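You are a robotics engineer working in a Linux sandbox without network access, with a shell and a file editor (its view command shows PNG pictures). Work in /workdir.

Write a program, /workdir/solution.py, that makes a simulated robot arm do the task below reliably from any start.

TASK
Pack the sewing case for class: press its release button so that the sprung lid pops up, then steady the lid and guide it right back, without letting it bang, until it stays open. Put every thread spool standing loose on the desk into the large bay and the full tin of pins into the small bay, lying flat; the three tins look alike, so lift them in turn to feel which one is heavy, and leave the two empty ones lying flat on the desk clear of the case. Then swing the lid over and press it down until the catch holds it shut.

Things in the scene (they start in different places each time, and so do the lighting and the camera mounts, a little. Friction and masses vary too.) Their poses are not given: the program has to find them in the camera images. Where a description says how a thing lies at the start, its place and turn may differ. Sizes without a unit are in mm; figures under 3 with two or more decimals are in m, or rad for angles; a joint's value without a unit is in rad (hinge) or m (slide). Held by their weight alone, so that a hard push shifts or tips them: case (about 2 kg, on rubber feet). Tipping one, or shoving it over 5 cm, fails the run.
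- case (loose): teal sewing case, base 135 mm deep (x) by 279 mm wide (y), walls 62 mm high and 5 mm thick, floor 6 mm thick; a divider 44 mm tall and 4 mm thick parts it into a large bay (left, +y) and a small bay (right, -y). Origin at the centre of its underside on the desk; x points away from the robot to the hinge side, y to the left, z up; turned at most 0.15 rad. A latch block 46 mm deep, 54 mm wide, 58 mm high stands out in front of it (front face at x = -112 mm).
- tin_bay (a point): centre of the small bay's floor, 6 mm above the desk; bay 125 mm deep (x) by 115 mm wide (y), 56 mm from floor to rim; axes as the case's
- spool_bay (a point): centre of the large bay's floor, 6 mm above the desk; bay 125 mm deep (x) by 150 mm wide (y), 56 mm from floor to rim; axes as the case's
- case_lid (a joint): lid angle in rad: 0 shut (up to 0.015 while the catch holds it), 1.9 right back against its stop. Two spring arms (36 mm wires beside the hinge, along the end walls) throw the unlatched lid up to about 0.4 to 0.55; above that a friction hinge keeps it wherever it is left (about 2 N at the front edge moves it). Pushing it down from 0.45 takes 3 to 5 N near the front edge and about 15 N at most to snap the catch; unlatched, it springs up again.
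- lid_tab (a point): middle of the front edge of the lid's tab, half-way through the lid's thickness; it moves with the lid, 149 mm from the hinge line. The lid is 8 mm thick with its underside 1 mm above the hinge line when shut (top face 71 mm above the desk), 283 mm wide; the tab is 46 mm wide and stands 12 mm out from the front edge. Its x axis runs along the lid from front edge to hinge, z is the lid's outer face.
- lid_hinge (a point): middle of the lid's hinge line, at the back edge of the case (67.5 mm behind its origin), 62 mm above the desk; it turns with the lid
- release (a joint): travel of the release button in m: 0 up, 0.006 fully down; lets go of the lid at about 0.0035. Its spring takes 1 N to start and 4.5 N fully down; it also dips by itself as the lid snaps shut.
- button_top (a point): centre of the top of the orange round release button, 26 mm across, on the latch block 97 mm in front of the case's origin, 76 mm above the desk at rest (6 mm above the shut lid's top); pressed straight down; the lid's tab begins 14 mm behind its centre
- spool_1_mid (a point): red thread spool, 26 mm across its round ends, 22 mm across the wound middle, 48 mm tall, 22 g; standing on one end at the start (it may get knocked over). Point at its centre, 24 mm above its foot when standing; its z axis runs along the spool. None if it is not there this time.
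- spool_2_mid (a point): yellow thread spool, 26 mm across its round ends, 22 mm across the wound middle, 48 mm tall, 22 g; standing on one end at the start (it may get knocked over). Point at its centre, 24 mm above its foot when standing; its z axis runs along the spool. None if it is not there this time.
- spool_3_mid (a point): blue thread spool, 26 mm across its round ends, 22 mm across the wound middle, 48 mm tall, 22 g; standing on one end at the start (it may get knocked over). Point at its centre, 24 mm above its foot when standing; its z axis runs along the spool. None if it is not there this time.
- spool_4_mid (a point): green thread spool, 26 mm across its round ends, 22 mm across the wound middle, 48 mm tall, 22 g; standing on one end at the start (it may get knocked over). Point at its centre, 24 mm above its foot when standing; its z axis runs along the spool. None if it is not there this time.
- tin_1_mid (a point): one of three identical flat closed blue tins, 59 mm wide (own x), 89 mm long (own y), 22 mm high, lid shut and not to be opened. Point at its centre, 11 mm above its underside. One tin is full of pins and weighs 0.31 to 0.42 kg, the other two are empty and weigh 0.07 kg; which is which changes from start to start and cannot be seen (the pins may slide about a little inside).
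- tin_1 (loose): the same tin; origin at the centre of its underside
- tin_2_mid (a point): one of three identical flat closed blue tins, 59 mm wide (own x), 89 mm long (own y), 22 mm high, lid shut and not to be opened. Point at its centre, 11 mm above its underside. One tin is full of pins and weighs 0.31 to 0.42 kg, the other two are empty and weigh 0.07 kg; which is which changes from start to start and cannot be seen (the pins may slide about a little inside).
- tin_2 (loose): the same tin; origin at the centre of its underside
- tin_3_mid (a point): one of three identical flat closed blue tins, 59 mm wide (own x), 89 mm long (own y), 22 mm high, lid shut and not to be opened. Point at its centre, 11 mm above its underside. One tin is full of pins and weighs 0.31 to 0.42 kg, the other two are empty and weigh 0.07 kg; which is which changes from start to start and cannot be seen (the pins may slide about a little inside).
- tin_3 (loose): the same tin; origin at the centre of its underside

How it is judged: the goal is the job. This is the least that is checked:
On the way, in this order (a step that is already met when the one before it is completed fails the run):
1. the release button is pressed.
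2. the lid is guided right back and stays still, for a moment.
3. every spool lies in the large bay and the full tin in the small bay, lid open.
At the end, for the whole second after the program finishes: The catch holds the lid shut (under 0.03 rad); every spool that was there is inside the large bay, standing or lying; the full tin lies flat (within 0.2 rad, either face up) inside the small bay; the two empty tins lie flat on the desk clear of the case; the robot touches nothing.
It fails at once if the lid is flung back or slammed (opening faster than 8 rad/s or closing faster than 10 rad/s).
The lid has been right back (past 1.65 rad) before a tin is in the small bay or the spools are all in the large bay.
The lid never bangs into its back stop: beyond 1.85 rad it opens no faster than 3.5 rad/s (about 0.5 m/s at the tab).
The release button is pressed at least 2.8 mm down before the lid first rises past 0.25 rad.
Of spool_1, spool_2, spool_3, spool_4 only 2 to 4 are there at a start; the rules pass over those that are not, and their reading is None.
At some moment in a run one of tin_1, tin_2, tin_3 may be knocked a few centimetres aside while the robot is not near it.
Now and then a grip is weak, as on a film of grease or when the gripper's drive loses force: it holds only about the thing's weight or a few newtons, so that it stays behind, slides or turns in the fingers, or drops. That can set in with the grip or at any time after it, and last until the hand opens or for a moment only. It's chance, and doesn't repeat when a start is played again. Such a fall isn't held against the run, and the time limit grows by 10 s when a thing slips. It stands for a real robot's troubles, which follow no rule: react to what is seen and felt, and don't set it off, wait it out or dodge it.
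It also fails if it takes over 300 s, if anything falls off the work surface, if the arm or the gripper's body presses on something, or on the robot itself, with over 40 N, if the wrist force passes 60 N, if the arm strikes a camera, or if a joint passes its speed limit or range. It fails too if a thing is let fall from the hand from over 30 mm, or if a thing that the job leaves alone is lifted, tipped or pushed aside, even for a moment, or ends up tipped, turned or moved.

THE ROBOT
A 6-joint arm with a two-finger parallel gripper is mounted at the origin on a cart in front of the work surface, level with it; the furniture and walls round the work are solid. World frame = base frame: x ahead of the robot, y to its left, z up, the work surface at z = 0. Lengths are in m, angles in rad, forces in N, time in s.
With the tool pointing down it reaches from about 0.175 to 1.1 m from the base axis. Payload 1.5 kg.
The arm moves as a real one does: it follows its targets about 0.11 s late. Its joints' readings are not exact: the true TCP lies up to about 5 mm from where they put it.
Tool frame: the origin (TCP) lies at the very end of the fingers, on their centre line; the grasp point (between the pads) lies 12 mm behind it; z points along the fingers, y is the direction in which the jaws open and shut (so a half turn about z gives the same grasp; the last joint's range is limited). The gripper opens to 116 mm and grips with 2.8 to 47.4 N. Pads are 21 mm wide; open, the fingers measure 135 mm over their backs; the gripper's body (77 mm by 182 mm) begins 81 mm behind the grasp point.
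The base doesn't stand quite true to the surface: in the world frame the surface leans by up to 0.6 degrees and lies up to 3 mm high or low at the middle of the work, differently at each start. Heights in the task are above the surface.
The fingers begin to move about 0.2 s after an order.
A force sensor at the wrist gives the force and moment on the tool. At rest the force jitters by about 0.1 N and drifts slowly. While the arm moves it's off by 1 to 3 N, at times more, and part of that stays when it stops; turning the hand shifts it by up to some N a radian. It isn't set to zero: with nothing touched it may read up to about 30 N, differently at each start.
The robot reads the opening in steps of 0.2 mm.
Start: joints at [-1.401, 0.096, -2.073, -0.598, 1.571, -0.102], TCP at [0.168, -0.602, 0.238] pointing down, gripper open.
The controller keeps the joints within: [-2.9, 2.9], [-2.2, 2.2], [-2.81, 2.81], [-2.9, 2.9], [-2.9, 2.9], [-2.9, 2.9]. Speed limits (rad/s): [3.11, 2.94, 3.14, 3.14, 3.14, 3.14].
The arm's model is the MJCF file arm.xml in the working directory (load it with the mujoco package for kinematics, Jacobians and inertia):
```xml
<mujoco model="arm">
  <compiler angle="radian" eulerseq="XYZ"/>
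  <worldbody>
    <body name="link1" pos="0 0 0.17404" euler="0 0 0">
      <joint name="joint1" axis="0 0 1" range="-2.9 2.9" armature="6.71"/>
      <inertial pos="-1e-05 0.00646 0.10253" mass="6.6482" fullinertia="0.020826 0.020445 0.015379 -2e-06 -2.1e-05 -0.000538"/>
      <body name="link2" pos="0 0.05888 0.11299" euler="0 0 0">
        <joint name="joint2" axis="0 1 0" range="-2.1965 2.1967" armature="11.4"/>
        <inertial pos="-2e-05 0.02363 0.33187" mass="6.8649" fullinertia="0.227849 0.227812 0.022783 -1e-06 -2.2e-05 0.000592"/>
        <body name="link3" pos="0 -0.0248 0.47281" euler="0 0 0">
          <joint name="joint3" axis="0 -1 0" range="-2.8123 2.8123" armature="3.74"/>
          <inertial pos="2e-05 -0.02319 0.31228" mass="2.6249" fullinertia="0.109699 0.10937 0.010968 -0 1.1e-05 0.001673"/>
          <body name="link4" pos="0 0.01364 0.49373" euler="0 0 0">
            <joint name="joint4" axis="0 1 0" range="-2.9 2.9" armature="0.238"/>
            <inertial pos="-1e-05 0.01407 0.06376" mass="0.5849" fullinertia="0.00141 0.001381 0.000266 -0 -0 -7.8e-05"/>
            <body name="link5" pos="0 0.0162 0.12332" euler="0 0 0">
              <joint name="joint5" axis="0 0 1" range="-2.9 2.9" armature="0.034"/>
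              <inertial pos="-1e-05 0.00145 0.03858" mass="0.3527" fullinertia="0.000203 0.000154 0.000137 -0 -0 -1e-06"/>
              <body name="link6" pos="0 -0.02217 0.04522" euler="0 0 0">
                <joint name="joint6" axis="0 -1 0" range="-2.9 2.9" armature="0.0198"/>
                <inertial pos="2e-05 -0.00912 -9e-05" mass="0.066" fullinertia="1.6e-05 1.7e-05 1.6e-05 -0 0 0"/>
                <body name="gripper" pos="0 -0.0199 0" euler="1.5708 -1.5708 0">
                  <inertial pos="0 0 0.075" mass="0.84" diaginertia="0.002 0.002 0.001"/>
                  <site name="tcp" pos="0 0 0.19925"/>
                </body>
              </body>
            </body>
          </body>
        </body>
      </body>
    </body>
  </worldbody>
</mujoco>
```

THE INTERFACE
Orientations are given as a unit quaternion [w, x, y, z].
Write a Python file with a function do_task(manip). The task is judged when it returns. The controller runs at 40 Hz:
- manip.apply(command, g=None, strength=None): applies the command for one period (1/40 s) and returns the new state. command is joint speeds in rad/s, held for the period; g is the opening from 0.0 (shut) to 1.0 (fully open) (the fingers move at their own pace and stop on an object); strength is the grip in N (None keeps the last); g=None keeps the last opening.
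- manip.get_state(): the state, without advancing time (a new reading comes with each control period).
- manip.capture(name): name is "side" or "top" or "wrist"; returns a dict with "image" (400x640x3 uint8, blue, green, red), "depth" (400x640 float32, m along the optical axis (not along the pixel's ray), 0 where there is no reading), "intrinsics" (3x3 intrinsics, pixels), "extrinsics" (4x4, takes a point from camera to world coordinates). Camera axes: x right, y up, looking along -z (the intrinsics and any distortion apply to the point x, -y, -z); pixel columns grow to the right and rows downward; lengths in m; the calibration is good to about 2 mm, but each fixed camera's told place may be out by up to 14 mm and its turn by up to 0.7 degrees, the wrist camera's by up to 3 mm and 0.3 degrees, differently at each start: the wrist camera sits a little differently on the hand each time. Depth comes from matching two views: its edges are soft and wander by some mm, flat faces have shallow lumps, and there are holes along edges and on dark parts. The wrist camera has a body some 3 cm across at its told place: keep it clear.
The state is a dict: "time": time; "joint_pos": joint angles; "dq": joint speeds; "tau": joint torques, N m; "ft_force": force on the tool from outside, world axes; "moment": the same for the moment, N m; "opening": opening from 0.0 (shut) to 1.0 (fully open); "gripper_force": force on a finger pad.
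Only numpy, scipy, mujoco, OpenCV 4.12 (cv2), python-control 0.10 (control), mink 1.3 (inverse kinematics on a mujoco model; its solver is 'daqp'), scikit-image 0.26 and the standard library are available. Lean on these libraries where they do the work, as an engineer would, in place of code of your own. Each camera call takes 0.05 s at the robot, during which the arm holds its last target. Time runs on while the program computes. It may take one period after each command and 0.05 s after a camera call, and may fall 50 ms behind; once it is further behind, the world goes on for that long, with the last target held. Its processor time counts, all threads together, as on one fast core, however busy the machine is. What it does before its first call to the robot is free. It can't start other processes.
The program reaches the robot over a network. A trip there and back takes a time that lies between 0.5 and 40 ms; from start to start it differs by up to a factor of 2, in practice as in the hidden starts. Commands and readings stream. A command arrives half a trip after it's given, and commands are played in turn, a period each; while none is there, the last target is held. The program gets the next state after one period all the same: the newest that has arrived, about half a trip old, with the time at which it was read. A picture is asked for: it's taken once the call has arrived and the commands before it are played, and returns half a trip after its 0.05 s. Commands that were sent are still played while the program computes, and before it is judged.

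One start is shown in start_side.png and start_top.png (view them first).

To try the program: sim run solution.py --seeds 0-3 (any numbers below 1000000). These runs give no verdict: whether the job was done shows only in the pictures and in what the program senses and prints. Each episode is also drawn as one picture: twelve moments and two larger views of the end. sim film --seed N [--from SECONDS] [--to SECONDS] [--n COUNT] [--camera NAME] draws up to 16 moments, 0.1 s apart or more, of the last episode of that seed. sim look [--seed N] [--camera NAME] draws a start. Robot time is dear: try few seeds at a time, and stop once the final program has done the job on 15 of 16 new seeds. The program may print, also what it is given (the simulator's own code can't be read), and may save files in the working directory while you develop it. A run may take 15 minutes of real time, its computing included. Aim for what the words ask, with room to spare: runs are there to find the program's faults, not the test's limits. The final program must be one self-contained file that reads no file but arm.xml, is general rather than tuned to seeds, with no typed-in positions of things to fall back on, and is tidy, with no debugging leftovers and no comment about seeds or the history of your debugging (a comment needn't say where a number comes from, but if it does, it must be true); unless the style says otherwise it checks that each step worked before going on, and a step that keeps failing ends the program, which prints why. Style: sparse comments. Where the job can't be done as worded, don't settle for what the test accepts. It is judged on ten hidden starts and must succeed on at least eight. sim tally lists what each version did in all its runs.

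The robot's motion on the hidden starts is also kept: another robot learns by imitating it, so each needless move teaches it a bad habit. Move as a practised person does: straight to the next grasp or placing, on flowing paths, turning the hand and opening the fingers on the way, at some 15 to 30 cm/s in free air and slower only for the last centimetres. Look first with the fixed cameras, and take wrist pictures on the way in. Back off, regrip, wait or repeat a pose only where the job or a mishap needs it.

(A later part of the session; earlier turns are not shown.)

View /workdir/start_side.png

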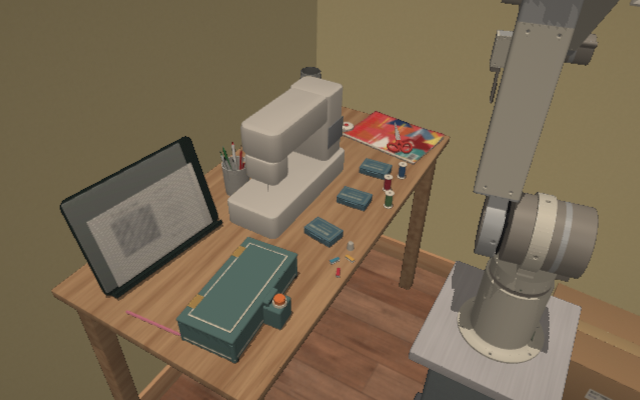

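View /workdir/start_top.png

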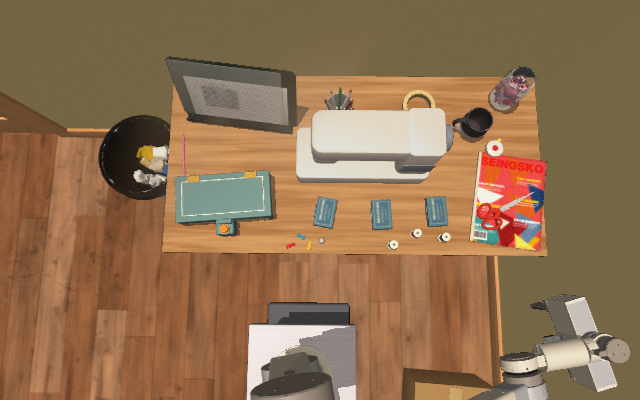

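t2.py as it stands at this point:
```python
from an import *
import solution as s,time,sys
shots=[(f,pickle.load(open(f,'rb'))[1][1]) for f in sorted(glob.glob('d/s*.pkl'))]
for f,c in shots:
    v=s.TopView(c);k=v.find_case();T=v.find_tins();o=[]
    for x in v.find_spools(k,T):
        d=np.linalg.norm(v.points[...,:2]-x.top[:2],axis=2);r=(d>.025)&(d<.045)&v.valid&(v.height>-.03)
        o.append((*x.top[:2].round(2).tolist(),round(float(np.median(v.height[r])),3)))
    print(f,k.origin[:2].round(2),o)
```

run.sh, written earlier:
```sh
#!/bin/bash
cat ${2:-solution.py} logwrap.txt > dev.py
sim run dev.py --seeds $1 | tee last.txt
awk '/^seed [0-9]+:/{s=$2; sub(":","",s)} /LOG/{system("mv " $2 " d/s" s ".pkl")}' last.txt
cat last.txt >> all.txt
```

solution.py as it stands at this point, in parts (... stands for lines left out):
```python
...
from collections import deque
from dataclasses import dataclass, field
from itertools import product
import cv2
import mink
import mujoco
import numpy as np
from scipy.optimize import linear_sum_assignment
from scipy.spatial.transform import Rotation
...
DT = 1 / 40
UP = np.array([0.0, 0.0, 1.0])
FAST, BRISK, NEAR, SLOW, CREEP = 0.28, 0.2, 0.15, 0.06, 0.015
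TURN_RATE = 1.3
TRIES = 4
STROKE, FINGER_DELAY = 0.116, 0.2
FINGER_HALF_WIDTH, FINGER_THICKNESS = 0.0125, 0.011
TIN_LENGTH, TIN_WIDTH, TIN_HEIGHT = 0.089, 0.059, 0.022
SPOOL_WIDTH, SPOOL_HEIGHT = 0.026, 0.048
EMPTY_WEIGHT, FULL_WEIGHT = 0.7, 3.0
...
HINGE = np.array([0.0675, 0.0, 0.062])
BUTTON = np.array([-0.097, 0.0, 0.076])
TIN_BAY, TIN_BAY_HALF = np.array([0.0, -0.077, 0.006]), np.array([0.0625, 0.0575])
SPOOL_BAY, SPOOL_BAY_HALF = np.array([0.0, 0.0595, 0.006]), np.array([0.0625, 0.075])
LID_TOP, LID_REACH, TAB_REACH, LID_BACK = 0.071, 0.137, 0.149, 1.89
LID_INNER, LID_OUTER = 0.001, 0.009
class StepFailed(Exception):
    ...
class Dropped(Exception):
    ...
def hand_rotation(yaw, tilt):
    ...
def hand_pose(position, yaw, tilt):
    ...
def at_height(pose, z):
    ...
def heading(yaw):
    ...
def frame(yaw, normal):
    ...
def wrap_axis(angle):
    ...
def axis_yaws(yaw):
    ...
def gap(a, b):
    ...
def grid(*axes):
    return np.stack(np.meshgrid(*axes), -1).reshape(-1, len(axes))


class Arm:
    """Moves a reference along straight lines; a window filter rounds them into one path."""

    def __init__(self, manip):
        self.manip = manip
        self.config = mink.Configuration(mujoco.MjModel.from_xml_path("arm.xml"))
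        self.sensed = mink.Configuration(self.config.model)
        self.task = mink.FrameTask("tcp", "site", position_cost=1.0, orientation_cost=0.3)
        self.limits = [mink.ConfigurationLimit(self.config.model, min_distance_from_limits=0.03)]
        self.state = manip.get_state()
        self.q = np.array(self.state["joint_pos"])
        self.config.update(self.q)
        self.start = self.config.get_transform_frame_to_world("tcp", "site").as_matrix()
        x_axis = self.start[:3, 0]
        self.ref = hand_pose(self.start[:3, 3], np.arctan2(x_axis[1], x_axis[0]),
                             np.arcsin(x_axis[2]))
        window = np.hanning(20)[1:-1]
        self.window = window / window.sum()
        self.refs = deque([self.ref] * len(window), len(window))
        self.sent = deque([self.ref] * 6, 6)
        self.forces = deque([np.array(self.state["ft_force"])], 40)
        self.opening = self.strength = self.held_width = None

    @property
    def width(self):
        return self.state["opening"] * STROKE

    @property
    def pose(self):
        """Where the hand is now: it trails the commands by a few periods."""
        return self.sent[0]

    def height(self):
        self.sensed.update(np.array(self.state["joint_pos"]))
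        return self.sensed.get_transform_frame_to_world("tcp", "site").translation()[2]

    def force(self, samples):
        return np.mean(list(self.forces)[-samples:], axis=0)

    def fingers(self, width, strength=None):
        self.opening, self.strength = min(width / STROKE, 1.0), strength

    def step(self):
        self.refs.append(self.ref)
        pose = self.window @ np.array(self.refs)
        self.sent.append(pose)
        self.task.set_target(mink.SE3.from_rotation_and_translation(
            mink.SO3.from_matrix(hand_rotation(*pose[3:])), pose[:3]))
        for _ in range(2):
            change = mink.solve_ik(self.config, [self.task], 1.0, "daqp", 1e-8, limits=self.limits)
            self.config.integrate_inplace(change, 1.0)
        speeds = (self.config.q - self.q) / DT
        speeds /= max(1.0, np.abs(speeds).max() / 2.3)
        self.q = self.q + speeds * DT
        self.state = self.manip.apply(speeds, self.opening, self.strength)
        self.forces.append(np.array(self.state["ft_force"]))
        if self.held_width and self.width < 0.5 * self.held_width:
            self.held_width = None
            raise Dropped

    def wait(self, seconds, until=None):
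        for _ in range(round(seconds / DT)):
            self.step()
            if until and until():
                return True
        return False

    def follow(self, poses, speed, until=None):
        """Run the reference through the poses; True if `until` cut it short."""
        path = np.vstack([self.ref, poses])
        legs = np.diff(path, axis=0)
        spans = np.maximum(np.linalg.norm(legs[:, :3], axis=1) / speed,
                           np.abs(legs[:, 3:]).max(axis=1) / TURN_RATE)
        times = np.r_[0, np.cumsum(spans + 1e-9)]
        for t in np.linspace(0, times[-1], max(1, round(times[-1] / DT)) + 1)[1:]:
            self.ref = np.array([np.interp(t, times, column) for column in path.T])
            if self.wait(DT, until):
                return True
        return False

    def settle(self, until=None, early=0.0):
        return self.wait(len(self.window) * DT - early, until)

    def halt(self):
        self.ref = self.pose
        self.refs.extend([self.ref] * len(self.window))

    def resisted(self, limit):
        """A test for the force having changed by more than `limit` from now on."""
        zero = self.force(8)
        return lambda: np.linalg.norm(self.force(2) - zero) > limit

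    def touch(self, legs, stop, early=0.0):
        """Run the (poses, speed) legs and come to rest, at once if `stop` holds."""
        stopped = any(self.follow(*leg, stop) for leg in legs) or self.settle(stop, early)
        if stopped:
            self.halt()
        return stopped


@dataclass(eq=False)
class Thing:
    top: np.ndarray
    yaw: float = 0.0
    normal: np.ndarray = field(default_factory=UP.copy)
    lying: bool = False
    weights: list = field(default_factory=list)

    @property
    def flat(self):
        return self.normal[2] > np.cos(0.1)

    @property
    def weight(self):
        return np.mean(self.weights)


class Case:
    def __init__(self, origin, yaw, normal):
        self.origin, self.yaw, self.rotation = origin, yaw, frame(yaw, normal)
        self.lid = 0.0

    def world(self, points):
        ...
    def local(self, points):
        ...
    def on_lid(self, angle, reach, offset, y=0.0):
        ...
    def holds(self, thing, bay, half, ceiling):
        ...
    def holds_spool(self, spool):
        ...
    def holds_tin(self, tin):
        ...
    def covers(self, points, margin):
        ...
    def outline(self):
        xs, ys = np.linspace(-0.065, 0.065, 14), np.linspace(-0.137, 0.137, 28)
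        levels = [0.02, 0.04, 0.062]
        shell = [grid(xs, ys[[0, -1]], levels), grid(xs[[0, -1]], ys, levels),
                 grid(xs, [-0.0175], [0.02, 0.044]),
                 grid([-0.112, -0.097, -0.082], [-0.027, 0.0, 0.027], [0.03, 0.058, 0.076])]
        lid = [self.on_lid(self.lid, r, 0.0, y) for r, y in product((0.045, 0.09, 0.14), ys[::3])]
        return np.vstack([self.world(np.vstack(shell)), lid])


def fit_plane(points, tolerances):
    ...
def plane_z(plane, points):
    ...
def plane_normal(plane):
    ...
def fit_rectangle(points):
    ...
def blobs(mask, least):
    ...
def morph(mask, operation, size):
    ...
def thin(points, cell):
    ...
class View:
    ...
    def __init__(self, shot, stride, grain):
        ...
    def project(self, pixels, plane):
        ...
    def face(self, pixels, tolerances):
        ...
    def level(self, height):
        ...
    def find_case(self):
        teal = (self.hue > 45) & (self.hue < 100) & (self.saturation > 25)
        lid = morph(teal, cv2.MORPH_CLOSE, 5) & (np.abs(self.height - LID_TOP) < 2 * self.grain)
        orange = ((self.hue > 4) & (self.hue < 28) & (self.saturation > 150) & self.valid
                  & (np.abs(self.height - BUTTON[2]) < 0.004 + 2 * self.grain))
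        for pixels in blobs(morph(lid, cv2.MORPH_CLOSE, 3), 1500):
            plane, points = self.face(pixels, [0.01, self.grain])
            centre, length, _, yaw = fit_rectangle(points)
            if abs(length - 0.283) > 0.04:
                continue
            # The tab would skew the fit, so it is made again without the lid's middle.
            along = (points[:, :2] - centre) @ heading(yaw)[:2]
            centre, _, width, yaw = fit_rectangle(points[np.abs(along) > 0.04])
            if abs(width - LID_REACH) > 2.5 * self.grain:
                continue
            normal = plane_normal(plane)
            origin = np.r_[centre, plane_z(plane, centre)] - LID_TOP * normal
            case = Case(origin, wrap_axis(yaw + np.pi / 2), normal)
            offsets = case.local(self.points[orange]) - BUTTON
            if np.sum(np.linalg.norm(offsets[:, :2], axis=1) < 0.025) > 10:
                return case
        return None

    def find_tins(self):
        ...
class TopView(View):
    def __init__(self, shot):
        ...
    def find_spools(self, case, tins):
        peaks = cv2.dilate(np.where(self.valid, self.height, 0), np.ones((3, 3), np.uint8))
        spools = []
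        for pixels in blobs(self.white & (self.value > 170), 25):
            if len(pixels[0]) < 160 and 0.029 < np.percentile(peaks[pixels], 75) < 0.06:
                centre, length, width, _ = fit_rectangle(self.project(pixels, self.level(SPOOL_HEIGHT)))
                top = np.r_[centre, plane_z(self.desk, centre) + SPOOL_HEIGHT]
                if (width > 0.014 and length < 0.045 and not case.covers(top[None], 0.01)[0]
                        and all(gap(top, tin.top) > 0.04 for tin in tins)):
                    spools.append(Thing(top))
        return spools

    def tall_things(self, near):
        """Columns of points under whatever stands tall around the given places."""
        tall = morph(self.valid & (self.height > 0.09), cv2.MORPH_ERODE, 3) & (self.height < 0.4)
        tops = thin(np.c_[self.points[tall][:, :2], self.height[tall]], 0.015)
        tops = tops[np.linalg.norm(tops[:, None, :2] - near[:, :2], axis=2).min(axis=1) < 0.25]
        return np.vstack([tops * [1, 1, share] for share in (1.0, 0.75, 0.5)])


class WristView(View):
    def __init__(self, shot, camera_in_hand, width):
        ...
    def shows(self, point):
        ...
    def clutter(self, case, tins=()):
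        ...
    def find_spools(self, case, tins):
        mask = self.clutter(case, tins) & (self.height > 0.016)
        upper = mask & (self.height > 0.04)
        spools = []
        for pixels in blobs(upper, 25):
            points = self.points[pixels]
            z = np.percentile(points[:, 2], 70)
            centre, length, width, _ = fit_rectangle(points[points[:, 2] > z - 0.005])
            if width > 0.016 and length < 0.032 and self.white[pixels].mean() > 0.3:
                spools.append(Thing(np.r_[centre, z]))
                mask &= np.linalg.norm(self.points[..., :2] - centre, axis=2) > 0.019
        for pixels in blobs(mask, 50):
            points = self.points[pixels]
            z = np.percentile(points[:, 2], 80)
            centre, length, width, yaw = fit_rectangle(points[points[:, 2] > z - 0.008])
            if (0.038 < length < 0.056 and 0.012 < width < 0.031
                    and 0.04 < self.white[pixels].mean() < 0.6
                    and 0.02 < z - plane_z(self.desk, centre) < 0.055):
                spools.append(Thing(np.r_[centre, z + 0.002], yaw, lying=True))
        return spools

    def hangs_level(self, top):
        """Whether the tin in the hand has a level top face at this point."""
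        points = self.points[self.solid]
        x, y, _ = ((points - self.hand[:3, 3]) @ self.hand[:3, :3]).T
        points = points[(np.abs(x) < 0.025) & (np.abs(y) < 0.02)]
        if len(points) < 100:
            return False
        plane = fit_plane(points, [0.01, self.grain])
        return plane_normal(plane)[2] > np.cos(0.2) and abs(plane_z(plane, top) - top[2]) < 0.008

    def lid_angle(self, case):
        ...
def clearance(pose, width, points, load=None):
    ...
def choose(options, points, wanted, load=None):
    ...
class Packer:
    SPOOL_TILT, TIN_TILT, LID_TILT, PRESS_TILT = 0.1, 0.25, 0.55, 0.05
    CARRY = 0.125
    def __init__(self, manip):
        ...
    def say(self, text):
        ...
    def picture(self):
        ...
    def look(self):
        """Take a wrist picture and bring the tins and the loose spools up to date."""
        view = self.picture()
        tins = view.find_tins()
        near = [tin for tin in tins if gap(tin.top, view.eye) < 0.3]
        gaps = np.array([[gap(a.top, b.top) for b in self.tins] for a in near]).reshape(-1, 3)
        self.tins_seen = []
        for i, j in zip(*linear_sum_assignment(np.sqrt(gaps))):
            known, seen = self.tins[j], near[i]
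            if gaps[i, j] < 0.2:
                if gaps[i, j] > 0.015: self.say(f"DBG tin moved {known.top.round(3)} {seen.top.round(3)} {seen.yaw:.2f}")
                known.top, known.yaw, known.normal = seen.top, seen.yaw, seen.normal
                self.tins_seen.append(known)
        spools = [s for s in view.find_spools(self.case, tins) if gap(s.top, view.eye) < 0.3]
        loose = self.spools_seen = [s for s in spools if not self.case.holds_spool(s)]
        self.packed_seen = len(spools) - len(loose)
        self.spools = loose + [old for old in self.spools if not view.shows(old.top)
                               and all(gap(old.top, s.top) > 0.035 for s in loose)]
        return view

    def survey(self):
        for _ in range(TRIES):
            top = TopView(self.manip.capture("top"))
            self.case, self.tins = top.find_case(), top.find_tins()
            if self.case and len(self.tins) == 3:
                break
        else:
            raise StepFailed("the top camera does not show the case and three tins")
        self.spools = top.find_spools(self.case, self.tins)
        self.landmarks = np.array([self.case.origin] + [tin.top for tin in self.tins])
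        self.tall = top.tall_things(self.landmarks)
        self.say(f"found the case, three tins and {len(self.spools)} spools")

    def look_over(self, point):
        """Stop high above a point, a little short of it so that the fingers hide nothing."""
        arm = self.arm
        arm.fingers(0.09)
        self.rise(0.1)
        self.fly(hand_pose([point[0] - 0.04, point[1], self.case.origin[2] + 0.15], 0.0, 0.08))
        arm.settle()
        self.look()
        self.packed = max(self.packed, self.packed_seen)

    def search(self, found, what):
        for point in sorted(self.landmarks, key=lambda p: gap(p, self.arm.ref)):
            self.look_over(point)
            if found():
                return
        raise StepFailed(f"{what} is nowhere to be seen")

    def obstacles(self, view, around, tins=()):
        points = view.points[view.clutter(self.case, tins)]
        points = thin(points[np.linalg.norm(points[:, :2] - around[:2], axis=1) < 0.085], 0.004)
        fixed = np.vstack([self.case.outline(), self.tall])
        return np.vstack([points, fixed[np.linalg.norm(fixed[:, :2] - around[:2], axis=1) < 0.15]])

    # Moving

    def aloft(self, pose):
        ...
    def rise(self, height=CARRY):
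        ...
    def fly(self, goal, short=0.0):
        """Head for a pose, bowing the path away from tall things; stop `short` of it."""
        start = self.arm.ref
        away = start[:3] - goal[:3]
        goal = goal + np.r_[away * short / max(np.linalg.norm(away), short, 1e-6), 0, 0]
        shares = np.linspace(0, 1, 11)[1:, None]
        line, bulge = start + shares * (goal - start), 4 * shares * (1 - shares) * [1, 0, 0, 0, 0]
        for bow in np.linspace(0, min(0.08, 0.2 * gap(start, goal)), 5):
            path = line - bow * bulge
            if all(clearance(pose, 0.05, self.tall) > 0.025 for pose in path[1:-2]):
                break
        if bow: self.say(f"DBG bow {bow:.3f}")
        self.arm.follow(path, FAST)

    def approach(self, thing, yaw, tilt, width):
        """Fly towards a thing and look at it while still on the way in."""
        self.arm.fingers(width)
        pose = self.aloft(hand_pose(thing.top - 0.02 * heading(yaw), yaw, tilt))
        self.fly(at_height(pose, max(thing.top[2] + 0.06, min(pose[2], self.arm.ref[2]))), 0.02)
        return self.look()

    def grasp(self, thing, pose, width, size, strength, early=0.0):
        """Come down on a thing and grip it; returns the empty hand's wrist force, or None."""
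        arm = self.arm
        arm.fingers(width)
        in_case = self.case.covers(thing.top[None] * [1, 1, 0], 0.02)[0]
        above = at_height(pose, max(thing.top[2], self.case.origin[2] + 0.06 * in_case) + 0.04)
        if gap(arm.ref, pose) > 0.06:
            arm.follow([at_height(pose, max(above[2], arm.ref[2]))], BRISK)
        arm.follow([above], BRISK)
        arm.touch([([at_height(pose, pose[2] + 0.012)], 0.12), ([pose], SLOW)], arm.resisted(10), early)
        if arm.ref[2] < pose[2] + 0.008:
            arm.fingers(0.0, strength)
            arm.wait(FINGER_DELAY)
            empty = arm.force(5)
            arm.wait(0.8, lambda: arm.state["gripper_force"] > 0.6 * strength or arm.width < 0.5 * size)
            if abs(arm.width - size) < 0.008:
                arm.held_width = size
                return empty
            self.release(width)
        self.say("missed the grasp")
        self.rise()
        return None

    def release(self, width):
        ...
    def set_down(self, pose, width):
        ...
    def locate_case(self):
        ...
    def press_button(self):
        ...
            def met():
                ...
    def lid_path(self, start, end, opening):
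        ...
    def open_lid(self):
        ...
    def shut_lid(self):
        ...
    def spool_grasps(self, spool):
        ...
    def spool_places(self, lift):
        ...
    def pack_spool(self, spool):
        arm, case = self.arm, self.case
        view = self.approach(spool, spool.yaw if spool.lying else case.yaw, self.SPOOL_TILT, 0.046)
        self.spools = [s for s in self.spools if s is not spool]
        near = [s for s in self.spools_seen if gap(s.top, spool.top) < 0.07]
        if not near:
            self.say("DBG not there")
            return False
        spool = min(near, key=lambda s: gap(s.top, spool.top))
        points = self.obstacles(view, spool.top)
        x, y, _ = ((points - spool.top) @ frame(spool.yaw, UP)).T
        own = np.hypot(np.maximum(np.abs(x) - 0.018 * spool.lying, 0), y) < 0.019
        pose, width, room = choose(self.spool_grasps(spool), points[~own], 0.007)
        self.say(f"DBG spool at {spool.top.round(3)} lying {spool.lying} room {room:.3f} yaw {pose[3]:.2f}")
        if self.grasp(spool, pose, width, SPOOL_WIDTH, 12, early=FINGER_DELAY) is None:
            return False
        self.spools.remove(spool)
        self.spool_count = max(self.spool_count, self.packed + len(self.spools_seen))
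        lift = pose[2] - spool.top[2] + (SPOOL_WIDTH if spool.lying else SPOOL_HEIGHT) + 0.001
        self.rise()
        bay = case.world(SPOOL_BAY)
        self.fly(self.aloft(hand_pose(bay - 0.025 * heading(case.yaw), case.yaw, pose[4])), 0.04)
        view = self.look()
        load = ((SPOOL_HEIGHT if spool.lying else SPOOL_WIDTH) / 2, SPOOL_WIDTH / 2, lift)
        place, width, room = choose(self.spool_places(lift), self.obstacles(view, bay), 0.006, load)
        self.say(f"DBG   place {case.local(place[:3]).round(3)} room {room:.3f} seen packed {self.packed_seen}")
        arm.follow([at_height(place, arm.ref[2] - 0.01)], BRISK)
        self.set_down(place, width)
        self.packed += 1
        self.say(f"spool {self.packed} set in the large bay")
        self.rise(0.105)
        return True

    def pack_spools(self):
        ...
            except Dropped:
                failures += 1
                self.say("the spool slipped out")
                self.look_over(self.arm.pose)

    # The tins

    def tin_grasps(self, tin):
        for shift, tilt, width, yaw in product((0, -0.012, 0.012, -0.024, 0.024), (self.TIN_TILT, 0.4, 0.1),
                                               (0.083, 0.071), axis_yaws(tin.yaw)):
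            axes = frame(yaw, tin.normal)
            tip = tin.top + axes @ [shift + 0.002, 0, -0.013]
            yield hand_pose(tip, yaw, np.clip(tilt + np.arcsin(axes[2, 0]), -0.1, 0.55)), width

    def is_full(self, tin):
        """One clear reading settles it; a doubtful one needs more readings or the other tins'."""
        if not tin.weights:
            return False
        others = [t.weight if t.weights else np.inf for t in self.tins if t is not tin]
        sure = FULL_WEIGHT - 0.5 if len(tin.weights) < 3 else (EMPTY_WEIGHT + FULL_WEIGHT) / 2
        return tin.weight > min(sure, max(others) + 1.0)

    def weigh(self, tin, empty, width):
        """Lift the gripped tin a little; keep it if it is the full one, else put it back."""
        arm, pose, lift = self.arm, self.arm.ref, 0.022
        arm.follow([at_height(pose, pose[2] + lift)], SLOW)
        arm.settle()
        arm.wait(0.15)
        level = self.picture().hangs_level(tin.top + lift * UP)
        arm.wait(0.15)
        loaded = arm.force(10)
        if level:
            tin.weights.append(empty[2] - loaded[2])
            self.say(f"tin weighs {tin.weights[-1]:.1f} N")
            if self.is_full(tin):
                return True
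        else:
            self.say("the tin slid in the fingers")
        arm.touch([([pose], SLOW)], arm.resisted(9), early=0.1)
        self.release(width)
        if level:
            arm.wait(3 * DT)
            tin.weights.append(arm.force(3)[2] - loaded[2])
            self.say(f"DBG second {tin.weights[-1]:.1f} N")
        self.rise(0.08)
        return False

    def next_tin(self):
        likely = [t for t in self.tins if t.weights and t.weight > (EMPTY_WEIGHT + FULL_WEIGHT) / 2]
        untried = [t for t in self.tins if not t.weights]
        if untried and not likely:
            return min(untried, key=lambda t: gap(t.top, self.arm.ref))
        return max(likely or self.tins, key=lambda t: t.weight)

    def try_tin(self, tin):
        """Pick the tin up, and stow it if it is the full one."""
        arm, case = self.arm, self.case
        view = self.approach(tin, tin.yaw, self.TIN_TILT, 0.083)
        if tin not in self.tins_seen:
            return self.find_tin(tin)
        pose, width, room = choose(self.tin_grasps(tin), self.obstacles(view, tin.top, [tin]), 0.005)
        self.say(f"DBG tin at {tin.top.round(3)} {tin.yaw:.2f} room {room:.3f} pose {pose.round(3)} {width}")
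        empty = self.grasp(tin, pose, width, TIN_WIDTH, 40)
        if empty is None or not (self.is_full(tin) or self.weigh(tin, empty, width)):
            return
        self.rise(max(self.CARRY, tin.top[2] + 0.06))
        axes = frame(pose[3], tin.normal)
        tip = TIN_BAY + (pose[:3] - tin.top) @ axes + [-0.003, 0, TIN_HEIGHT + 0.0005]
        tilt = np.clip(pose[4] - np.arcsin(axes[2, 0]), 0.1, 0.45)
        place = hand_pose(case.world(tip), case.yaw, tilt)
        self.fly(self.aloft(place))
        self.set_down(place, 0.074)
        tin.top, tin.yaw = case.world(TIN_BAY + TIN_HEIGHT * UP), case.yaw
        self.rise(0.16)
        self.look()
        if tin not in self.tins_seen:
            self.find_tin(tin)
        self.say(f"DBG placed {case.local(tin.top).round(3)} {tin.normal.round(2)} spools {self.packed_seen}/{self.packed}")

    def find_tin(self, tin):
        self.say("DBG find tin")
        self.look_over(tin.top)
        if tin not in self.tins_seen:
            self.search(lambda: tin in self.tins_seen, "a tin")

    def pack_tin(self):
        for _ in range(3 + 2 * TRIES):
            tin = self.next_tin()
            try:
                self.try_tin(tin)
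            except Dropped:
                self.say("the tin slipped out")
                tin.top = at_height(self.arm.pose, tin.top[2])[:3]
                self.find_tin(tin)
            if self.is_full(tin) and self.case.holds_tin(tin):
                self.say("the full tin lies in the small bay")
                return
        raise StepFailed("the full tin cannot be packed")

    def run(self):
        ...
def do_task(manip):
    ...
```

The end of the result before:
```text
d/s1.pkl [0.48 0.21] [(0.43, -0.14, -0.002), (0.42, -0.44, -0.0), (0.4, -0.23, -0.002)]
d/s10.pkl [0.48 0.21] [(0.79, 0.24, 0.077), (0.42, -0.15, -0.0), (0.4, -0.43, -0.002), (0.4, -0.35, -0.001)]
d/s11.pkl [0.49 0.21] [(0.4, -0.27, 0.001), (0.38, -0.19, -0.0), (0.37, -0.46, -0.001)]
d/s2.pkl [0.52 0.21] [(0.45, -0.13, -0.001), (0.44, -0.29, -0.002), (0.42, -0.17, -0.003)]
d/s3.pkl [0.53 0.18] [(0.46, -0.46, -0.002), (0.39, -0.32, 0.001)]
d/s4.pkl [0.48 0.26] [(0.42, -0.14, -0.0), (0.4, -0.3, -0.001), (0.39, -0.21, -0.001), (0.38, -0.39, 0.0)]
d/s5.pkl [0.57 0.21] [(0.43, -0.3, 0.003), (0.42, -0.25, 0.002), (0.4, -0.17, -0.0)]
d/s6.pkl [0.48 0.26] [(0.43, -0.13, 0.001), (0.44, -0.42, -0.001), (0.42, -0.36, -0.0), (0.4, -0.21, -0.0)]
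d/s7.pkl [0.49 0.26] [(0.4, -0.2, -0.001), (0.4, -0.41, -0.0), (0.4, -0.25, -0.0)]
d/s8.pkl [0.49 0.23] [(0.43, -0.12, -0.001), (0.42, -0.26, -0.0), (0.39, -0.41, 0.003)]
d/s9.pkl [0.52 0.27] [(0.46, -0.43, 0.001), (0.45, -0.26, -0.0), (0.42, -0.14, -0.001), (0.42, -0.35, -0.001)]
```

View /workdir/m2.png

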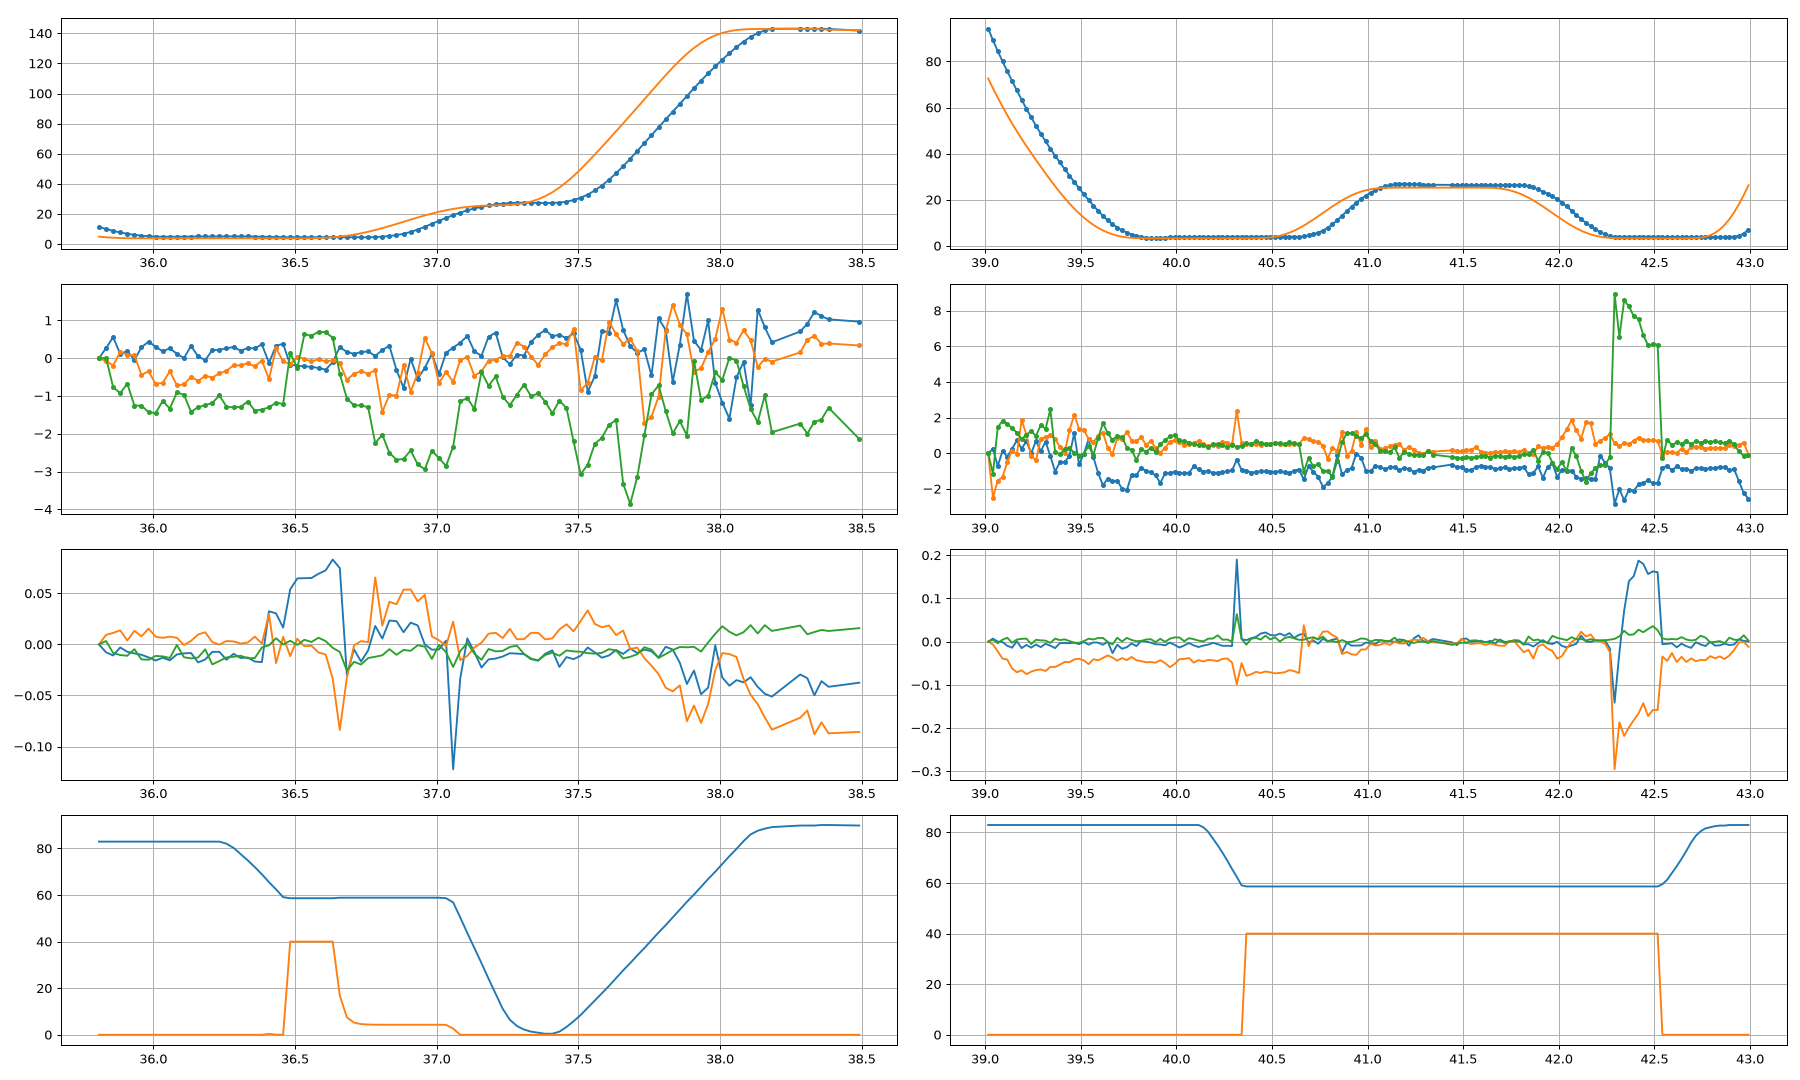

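```bash
cd /workdir; cat > ed.py <<'E'
s=open('solution.py').read()
def rep(a,b):
    global s
    assert s.count(a)==1,(s.count(a),a)
    s=s.replace(a,b)
def between(a,b,new):
    global s
    i=s.index(a);j=s.index(b,i);s=s[:i]+new+s[j:]
def save(): open('solution.py','w').write(s)
E
python - <<'E'
from ed import *
rep('''                if (width > 0.014 and length < 0.045 and not case.covers(top[None], 0.01)[0]
                        and all(gap(top, tin.top) > 0.04 for tin in tins)):
                    spools.append(Thing(top))
''','''                row, column = np.mean(pixels, axis=1).astype(int)
                around = self.height[max(row - 12, 0):row + 13, max(column - 12, 0):column + 13]
                if (width > 0.014 and length < 0.045 and np.mean(np.abs(around) < 0.01) > 0.3
                        and not case.covers(top[None], 0.01)[0]
                        and all(gap(top, tin.top) > 0.04 for tin in tins)):
                    spools.append(Thing(top))
''')
rep('''    def tall_things(self, near):
        """Columns of points under whatever stands tall around the given places."""''','''    def tall_things(self, near, hand):
        """Columns of points under whatever stands tall around the given places, bar the hand."""''')
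rep('''        return np.vstack([tops *''','''        tops = tops[np.linalg.norm(tops[:, :2] - hand[:2], axis=1) > 0.2]
        return np.vstack([tops *''')
rep("top.tall_things(self.landmarks)","top.tall_things(self.landmarks, self.arm.ref)")
rep('''        orange = ((self.hue > 4) & (self.hue < 28) & (self.saturation > 150) & self.valid
                  & (np.abs(self.height - BUTTON[2]) < 0.004 + 2 * self.grain))
''','')
rep('''            offsets = case.local(self.points[orange]) - BUTTON
            if np.sum(np.linalg.norm(offsets[:, :2], axis=1) < 0.025) > 10:
                return case
        return None
''','''            if len(self.button_points(case, 0.025)) > 10:
                return case
        return None

    def button_points(self, case, radius):
        orange = ((self.hue > 4) & (self.hue < 28) & (self.saturation > 150) & self.valid
                  & (np.abs(self.height - BUTTON[2]) < 0.002 + 2 * self.grain))
        points = self.points[orange]
        return points[np.linalg.norm((points - case.world(BUTTON))[:, :2], axis=1) < radius]
''')
rep('''    def hangs_level(''','''    def case_shift(self, case):
        """How far the case has been pushed along the desk, if its whole button shows."""
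        points = self.button_points(case, 0.15)
        if len(points) > 30:
            centre, length, width, _ = fit_rectangle(points)
            if width > 0.021 and length < 0.03:
                return np.r_[centre - case.world(BUTTON)[:2], 0.0]
        return np.zeros(3)

    def hangs_level(''')
rep('''        view = self.picture()
        tins =''','''        view = self.picture()
        shift = view.case_shift(self.case)
        if shift.any(): self.say(f"DBG shift {shift.round(4)}")
        if np.linalg.norm(shift) > 0.008:
            self.say(f"the case has shifted by {1000 * np.linalg.norm(shift):.0f} mm")
            self.case.origin = self.case.origin + shift
        tins =''')
rep('''            if (0.038 < length < 0.056 and 0.012 < width < 0.031
                    and 0.04 < self.white[pixels].mean() < 0.6
''','''            middle = np.abs((points[:, :2] - centre) @ heading(yaw)[:2]) < 0.014
            if (0.034 < length < 0.056 and 0.01 < width < 0.031 and middle.any()
                    and self.white[pixels][middle].mean() < 0.3
''')
rep('''        lid = [self.on_lid(self.lid, r, 0.0, y) for r, y in product((0.045, 0.09, 0.14), ys[::3])]
        return np.vstack([self.world(np.vstack(shell)), lid])
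''','''        return np.vstack([self.world(np.vstack(shell)), self.lid_outline()])

    def lid_outline(self):
        spots = product((0.045, 0.09, 0.14), np.linspace(-0.14, 0.14, 15))
        return np.array([self.on_lid(self.lid, reach, 0.0, y) for reach, y in spots])
''')
between("        for bow in np.linspace","    def approach",'''        points = np.vstack([self.tall, self.case.lid_outline()])
        best, room = None, 0.001
        for bow in np.linspace(0, min(0.08, 0.2 * gap(start, goal)), 5):
            path = line - bow * bulge
            free = min(clearance(pose, 0.05, points) for pose in path[1:-2])
            if free > room + 0.002:
                best, room = path, free
            if free > 0.025:
                break
        if bow: self.say(f"DBG bow {bow:.3f} {room:.3f}")
        if best is None:
            raise StepFailed("there is no clear way for the hand")
        self.arm.follow(best, FAST)

''')
rep('''        arm.fingers(0.09)
        self.rise(0.1)
''','''        self.rise(0.1)
        arm.fingers(0.06)
''')
rep('''        arm.follow([above], BRISK)
''','''        arm.follow([above], BRISK)
        if abs(arm.width - width) > 0.02:
            arm.wait(1.0, lambda: abs(arm.width - width) < 0.02)
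''')
rep('''    def obstacles(self, view, around, tins=()):
        points = view.points[view.clutter(self.case, tins)]
        points = thin(points[np.linalg.norm(points[:, :2] - around[:2], axis=1) < 0.085], 0.004)
        fixed = np.vstack([self.case.outline(), self.tall])
        return np.vstack([points, fixed[np.linalg.norm(fixed[:, :2] - around[:2], axis=1) < 0.15]])
''','''    def obstacles(self, view, around, tins=()):
        seen = thin(within(view.points[view.clutter(self.case, tins)], around, 0.1), 0.005)
        return np.vstack([seen, within(np.vstack([self.case.outline(), self.tall]), around, 0.15)])
''')
rep('''def grid(''','''def within(points, centre, radius):
    return points[np.linalg.norm(points[:, :2] - centre[:2], axis=1) < radius]


def grid(''')
rep('''        points = self.points[orange]
        return points[np.linalg.norm((points - case.world(BUTTON))[:, :2], axis=1) < radius]
''','''        return within(self.points[orange], case.world(BUTTON), radius)
''')
rep('''    @property
    def weight(self):
        return np.mean(self.weights)
''','''    @property
    def weight(self):
        return np.mean(self.weights)

    def distances(self, points, length, width):
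        """Distances of the points from a footprint of this size, seen from above."""
        local = (points - self.top) @ frame(self.yaw, UP)
        return np.linalg.norm(np.maximum(np.abs(local[:, :2]) - [length / 2, width / 2], 0), axis=1)
''')
rep('''        x, y, _ = ((points - spool.top) @ frame(spool.yaw, UP)).T
        own = np.hypot(np.maximum(np.abs(x) - 0.018 * spool.lying, 0), y) < 0.019
''','''        own = spool.distances(points, 0.036 * spool.lying, 0.0) < 0.019
''')
between("    def tin_grasps","    def is_full",'''    def tin_grasps(self, tin):
        """Across the tin if there is room for the fingers, else along it."""
        for turn, shifts, widths in ((0.0, (0, -0.012, 0.012, -0.024, 0.024), (0.083, 0.071)),
                                     (np.pi / 2, (0, -0.012, 0.012), (0.11, 0.101))):
            for shift, tilt, width, yaw in product(shifts, (self.TIN_TILT, 0.4, 0.1), widths,
                                                   axis_yaws(wrap_axis(tin.yaw + turn))):
                axes = frame(yaw, tin.normal)
                tip = tin.top + axes @ [shift + 0.002, 0, -0.013]
                yield hand_pose(tip, yaw, np.clip(tilt + np.arcsin(axes[2, 0]), -0.1, 0.55)), width

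    def sidestep(self, tin, pose, width, points):
        """The least shift that frees the tin from its neighbours and leaves room beside it."""
        low = points[points[:, 2] < tin.top[2] + 0.06]
        span = TIN_WIDTH + (0.036 if width > TIN_LENGTH else 0.0)
        shifts = [np.zeros(3)] + [size * heading(tin.yaw + turn * np.pi / 4)
                                  for size in (0.01, 0.02, 0.035) for turn in range(8)]
        best, room = shifts[0], -1.0
        for shift in shifts:
            free = min(tin.distances(low - shift, TIN_LENGTH, span).min(initial=1.0),
                       clearance(pose, width, points - shift) + 0.007)
            if free > room + 0.001:
                best, room = shift, free
            if free >= 0.011:
                break
        return best

''')
between("    def weigh(self","    def next_tin",'''    def weigh(self, tin, empty, shift):
        """Lift the gripped tin a little; returns the wrist force if the tin hangs free and firm."""
        arm, lift = self.arm, shift + 0.022 * UP
        arm.follow([arm.ref + np.r_[lift, 0, 0]], SLOW)
        arm.settle()
        arm.wait(0.15)
        level = self.picture().hangs_level(tin.top + lift)
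        arm.wait(0.15)
        loaded = arm.force(10)
        if not level or gap(loaded, empty) > 3 or arm.state["gripper_force"] < 0.5 * arm.strength:
            self.say("the tin does not hang free and firm")
            return None
        tin.weights.append(empty[2] - loaded[2])
        self.say(f"tin weighs {tin.weights[-1]:.1f} N")
        return loaded

    def put_back(self, tin, pose, width, loaded):
        """Set the tin on the desk again, which gives a second reading of its weight."""
        arm = self.arm
        arm.touch([([at_height(pose, pose[2] + 0.0005)], SLOW)], arm.resisted(9), early=0.1)
        self.release(width)
        if loaded is not None:
            arm.wait(3 * DT)
            tin.weights.append(arm.force(3)[2] - loaded[2])
            self.say(f"DBG second {tin.weights[-1]:.1f} N")
        self.rise(0.08)

''')
between("    def try_tin(self","    def find_tin(self",'''    def try_tin(self, tin):
        """Pick the tin up; stow it if it is the full one, else put it back."""
        view = self.approach(tin, tin.yaw, self.TIN_TILT, 0.083)
        if tin not in self.tins_seen:
            self.find_tin(tin)
            return
        points = self.obstacles(view, tin.top, [tin])
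        pose, width, room = choose(self.tin_grasps(tin), points, 0.004)
        on_desk = tin.flat and tin.top[2] - plane_z(view.desk, tin.top) < TIN_HEIGHT + 0.005
        shift = self.sidestep(tin, pose, width, points) if on_desk else np.zeros(3)
        self.say(f"DBG tin at {tin.top.round(3)} {tin.yaw:.2f} room {room:.3f} pose {pose.round(3)} {width} {shift.round(3)}")
        lengthwise = width > TIN_LENGTH
        empty = self.grasp(tin, pose, width, TIN_LENGTH if lengthwise else TIN_WIDTH, 40)
        if empty is None:
            return
        # Held lengthwise, the tin would not go into the bay: it is only moved clear.
        if on_desk or lengthwise or not self.is_full(tin):
            loaded = self.weigh(tin, empty, shift)
            if loaded is None or lengthwise or not self.is_full(tin):
                self.put_back(tin, pose + np.r_[shift, 0, 0], width, loaded)
                tin.top = tin.top + shift
                return
        self.stow(tin, pose)

    def stow(self, tin, grip):
        case = self.case
        self.rise(max(self.CARRY, tin.top[2] + 0.06))
        axes = frame(grip[3], tin.normal)
        tip = TIN_BAY + (grip[:3] - tin.top) @ axes + [-0.003, 0, TIN_HEIGHT + 0.0005]
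        tilt = np.clip(grip[4] - np.arcsin(axes[2, 0]), 0.1, 0.45)
        place = hand_pose(case.world(tip), case.yaw, tilt)
        self.fly(self.aloft(place))
        self.set_down(place, 0.074)
        tin.top, tin.yaw = case.world(TIN_BAY + TIN_HEIGHT * UP), case.yaw
        self.rise(0.16)
        self.look()
        if tin not in self.tins_seen:
            self.find_tin(tin)
        self.say(f"DBG placed {case.local(tin.top).round(3)} {tin.normal.round(2)} spools {self.packed_seen}/{self.packed}")

''')
between("    def pack_tin(self","    def run(",'''    def stray_tins(self):
        """Empty tins that do not lie flat and clear of the case."""
        shell = self.case.outline()
        shell = shell[shell[:, 2] < self.case.origin[2] + 0.035]
        return [tin for tin in self.tins if not self.case.holds_tin(tin)
                and (not tin.flat or tin.distances(shell, TIN_LENGTH, TIN_WIDTH).min() < 0.006)]

    def pack_tin(self):
        for _ in range(3 + 2 * TRIES):
            tin = self.next_tin()
            if self.is_full(tin) and self.case.holds_tin(tin):
                strays = self.stray_tins()
                if not strays:
                    self.say("the full tin lies in the small bay")
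                    return
                tin = strays[0]
            try:
                self.try_tin(tin)
            except Dropped:
                self.say("the tin slipped out")
                tin.top = at_height(self.arm.pose, tin.top[2])[:3]
                self.find_tin(tin)
        raise StepFailed("the tins cannot be sorted out")

''')
save()
E
python t2.py | grep s10; ./run.sh 10,12,13,14,15,16 | grep -v "DBG spool at\|DBG   place\|set in the"
```

```text
d/s10.pkl [0.48 0.21] [(0.42, -0.15, -0.0), (0.4, -0.43, -0.002), (0.4, -0.35, -0.001)]
seed 10: ran (59.08 s, 0.06 s of it while the program computed)
  peaks (forces smoothed over 0.04 s; joint_speed as a share of its limit): {'wrist_N': 15.49, 'joint_speed': 0.52}
  printed:
       0.0 s  found the case, three tins and 3 spools
       5.0 s  DBG contact -0.0011
       5.7 s  button pressed, lid at 0.46 rad
       8.7 s  lid guided back to 1.87 rad
      26.6 s  DBG tin moved [ 0.484 -0.221  0.019] [ 0.529 -0.235  0.019] 0.05
      34.7 s  DBG tin at [ 0.493 -0.113  0.019] 0.15 room 0.038 pose [ 0.495 -0.113  0.006  0.148  0.238] 0.083 [0. 0. 0.]
      37.7 s  tin weighs 1.2 N
      38.8 s  DBG second 0.3 N
      39.5 s  DBG tin at [ 0.528 -0.233  0.018] 0.05 room 0.008 pose [ 0.53  -0.232  0.005  0.049  0.238] 0.083 [-0.015  0.013  0.   ]
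      42.5 s  tin weighs 1.1 N
      43.6 s  DBG second 1.3 N
      44.0 s  DBG bow 0.009 0.030
      44.6 s  DBG tin at [ 0.494 -0.406  0.018] 0.20 room 0.050 pose [ 0.495 -0.406  0.005  0.204  0.239] 0.083 [0. 0. 0.]
      47.5 s  tin weighs 3.9 N
      52.3 s  DBG placed [-0.002 -0.075  0.028] [ 0.01 -0.01  1.  ] spools 3/3
      52.3 s  the full tin lies in the small bay
      57.6 s  lid pressed down and let go, now at 0.00 rad
      57.6 s  the case is packed and shut
    LOG d/r_3cd422.pkl
seed 12: ran (57.38 s)
  peaks (forces smoothed over 0.04 s; joint_speed as a share of its limit): {'wrist_N': 15.56, 'joint_speed': 0.47}
  printed:
       0.0 s  found the case, three tins and 4 spools
       5.2 s  DBG contact -0.0035
       5.9 s  button pressed, lid at 0.46 rad
       8.9 s  lid guided back to 1.88 rad
      43.7 s  DBG tin at [ 0.458 -0.137  0.019] -0.50 room 0.043 pose [ 0.46  -0.138  0.006 -0.5    0.253] 0.083 [0. 0. 0.]
      46.7 s  tin weighs 3.6 N
      50.6 s  DBG placed [-0.002 -0.076  0.028] [-0.  0.  1.] spools 3/4
      50.6 s  the full tin lies in the small bay
      56.0 s  lid pressed down and let go, now at 0.00 rad
      56.0 s  the case is packed and shut
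    LOG d/r_029ffa.pkl
seed 13: ran (49.43 s)
  peaks (forces smoothed over 0.04 s; joint_speed as a share of its limit): {'wrist_N': 16.24, 'joint_speed': 0.6}
  printed:
       0.0 s  found the case, three tins and 3 spools
       5.0 s  DBG contact -0.0033
       5.7 s  button pressed, lid at 0.46 rad
       8.7 s  lid guided back to 1.87 rad
      10.0 s  DBG shift [0.0023 0.0002 0.    ]
      13.4 s  DBG shift [0.0014 0.0002 0.    ]
      21.1 s  DBG shift [0.0009 0.0011 0.    ]
      29.1 s  DBG shift [ 0.0006 -0.0001  0.    ]
      32.7 s  DBG shift [0.0021 0.0007 0.    ]
      32.7 s  DBG tin at [ 0.495 -0.092  0.019] 0.29 room 0.036 pose [ 0.496 -0.091  0.006  0.295  0.241] 0.083 [0. 0. 0.]
      35.7 s  tin weighs 3.8 N
      39.4 s  DBG placed [-0.002 -0.078  0.028] [0.01 0.   1.  ] spools 3/3
      39.4 s  the full tin lies in the small bay
      44.7 s  lid pressed down and let go, now at 0.46 rad
      48.0 s  lid pressed down and let go, now at 0.00 rad
      48.0 s  the case is packed and shut
    LOG d/r_9e58fb.pkl
seed 14: ran (38.32 s)
  peaks (forces smoothed over 0.04 s; joint_speed as a share of its limit): {'wrist_N': 15.37, 'joint_speed': 0.62}
  printed:
       0.0 s  found the case, three tins and 2 spools
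       4.9 s  DBG contact -0.0003
       5.5 s  button pressed, lid at 0.47 rad
       8.5 s  lid guided back to 1.87 rad
      25.1 s  DBG tin at [ 0.495 -0.047  0.018] 0.10 room 0.039 pose [ 0.497 -0.047  0.005  0.098  0.248] 0.083 [0. 0. 0.]
      28.1 s  tin weighs 4.0 N
      31.6 s  DBG placed [-0.002 -0.078  0.028] [0. 0. 1.] spools 2/2
      31.6 s  the full tin lies in the small bay
      36.9 s  lid pressed down and let go, now at 0.01 rad
      36.9 s  the case is packed and shut
    LOG d/r_ea325c.pkl
seed 15: ran (49.46 s)
  peaks (forces smoothed over 0.04 s; joint_speed as a share of its limit): {'wrist_N': 15.72, 'joint_speed': 0.55}
  printed:
       0.0 s  found the case, three tins and 2 spools
       5.3 s  DBG contact -0.0045
       5.9 s  button pressed, lid at 0.46 rad
       8.9 s  lid guided back to 1.87 rad
      25.0 s  DBG tin at [ 0.497 -0.056  0.015] -0.24 room 0.042 pose [ 0.499 -0.056  0.002 -0.236  0.241] 0.083 [0. 0. 0.]
      28.1 s  tin weighs 0.8 N
      29.2 s  DBG second 0.6 N
      30.0 s  DBG tin at [ 0.493 -0.214  0.014] -0.06 room 0.049 pose [ 0.495 -0.214  0.001 -0.064  0.242] 0.083 [0. 0. 0.]
      33.0 s  tin weighs 1.0 N
      34.1 s  DBG second 0.5 N
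      34.9 s  DBG tin at [ 0.468 -0.378  0.013] -0.22 room 0.076 pose [ 0.47  -0.378 -0.    -0.222  0.241] 0.083 [0. 0. 0.]
      37.9 s  tin weighs 3.9 N
      42.7 s  DBG placed [-0.    -0.074  0.028] [ 0.01 -0.01  1.  ] spools 2/2
      42.7 s  the full tin lies in the small bay
      48.1 s  lid pressed down and let go, now at 0.00 rad
      48.1 s  the case is packed and shut
    LOG d/r_5fcf94.pkl
seed 16: ran (62.05 s)
  peaks (forces smoothed over 0.04 s; joint_speed as a share of its limit): {'wrist_N': 16.05, 'joint_speed': 0.51}
  printed:
       0.0 s  found the case, three tins and 4 spools
       5.1 s  DBG contact -0.0025
       5.7 s  button pressed, lid at 0.46 rad
       8.8 s  lid guided back to 1.86 rad
      24.4 s  DBG bow 0.020 0.026
      37.6 s  DBG bow 0.020 0.037
      43.3 s  DBG tin at [ 0.49  -0.126  0.022] 0.26 room 0.039 pose [ 0.492 -0.126  0.009  0.263  0.239] 0.083 [0. 0. 0.]
      46.3 s  tin weighs 0.7 N
      47.4 s  DBG second 1.0 N
      48.1 s  DBG tin at [ 0.494 -0.255  0.022] 0.19 room 0.029 pose [ 0.496 -0.254  0.009  0.189  0.238] 0.083 [0. 0. 0.]
      51.1 s  tin weighs 3.7 N
      51.5 s  DBG bow 0.020 0.031
      55.3 s  DBG placed [-0.004 -0.075  0.028] [0.01 0.01 1.  ] spools 3/4
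      55.3 s  the full tin lies in the small bay
      60.7 s  lid pressed down and let go, now at 0.01 rad
      60.7 s  the case is packed and shut
    LOG d/r_e3cd93.pkl
seed 10 drawn, picture: /workdir/pics/film_24_10.png
seed 12 drawn, picture: /workdir/pics/film_24_12.png
seed 13 drawn, picture: /workdir/pics/film_24_13.png
seed 14 drawn, picture: /workdir/pics/film_24_14.png
seed 15 drawn, picture: /workdir/pics/film_24_15.png
seed 16 drawn, picture: /workdir/pics/film_24_16.png
6 run
```

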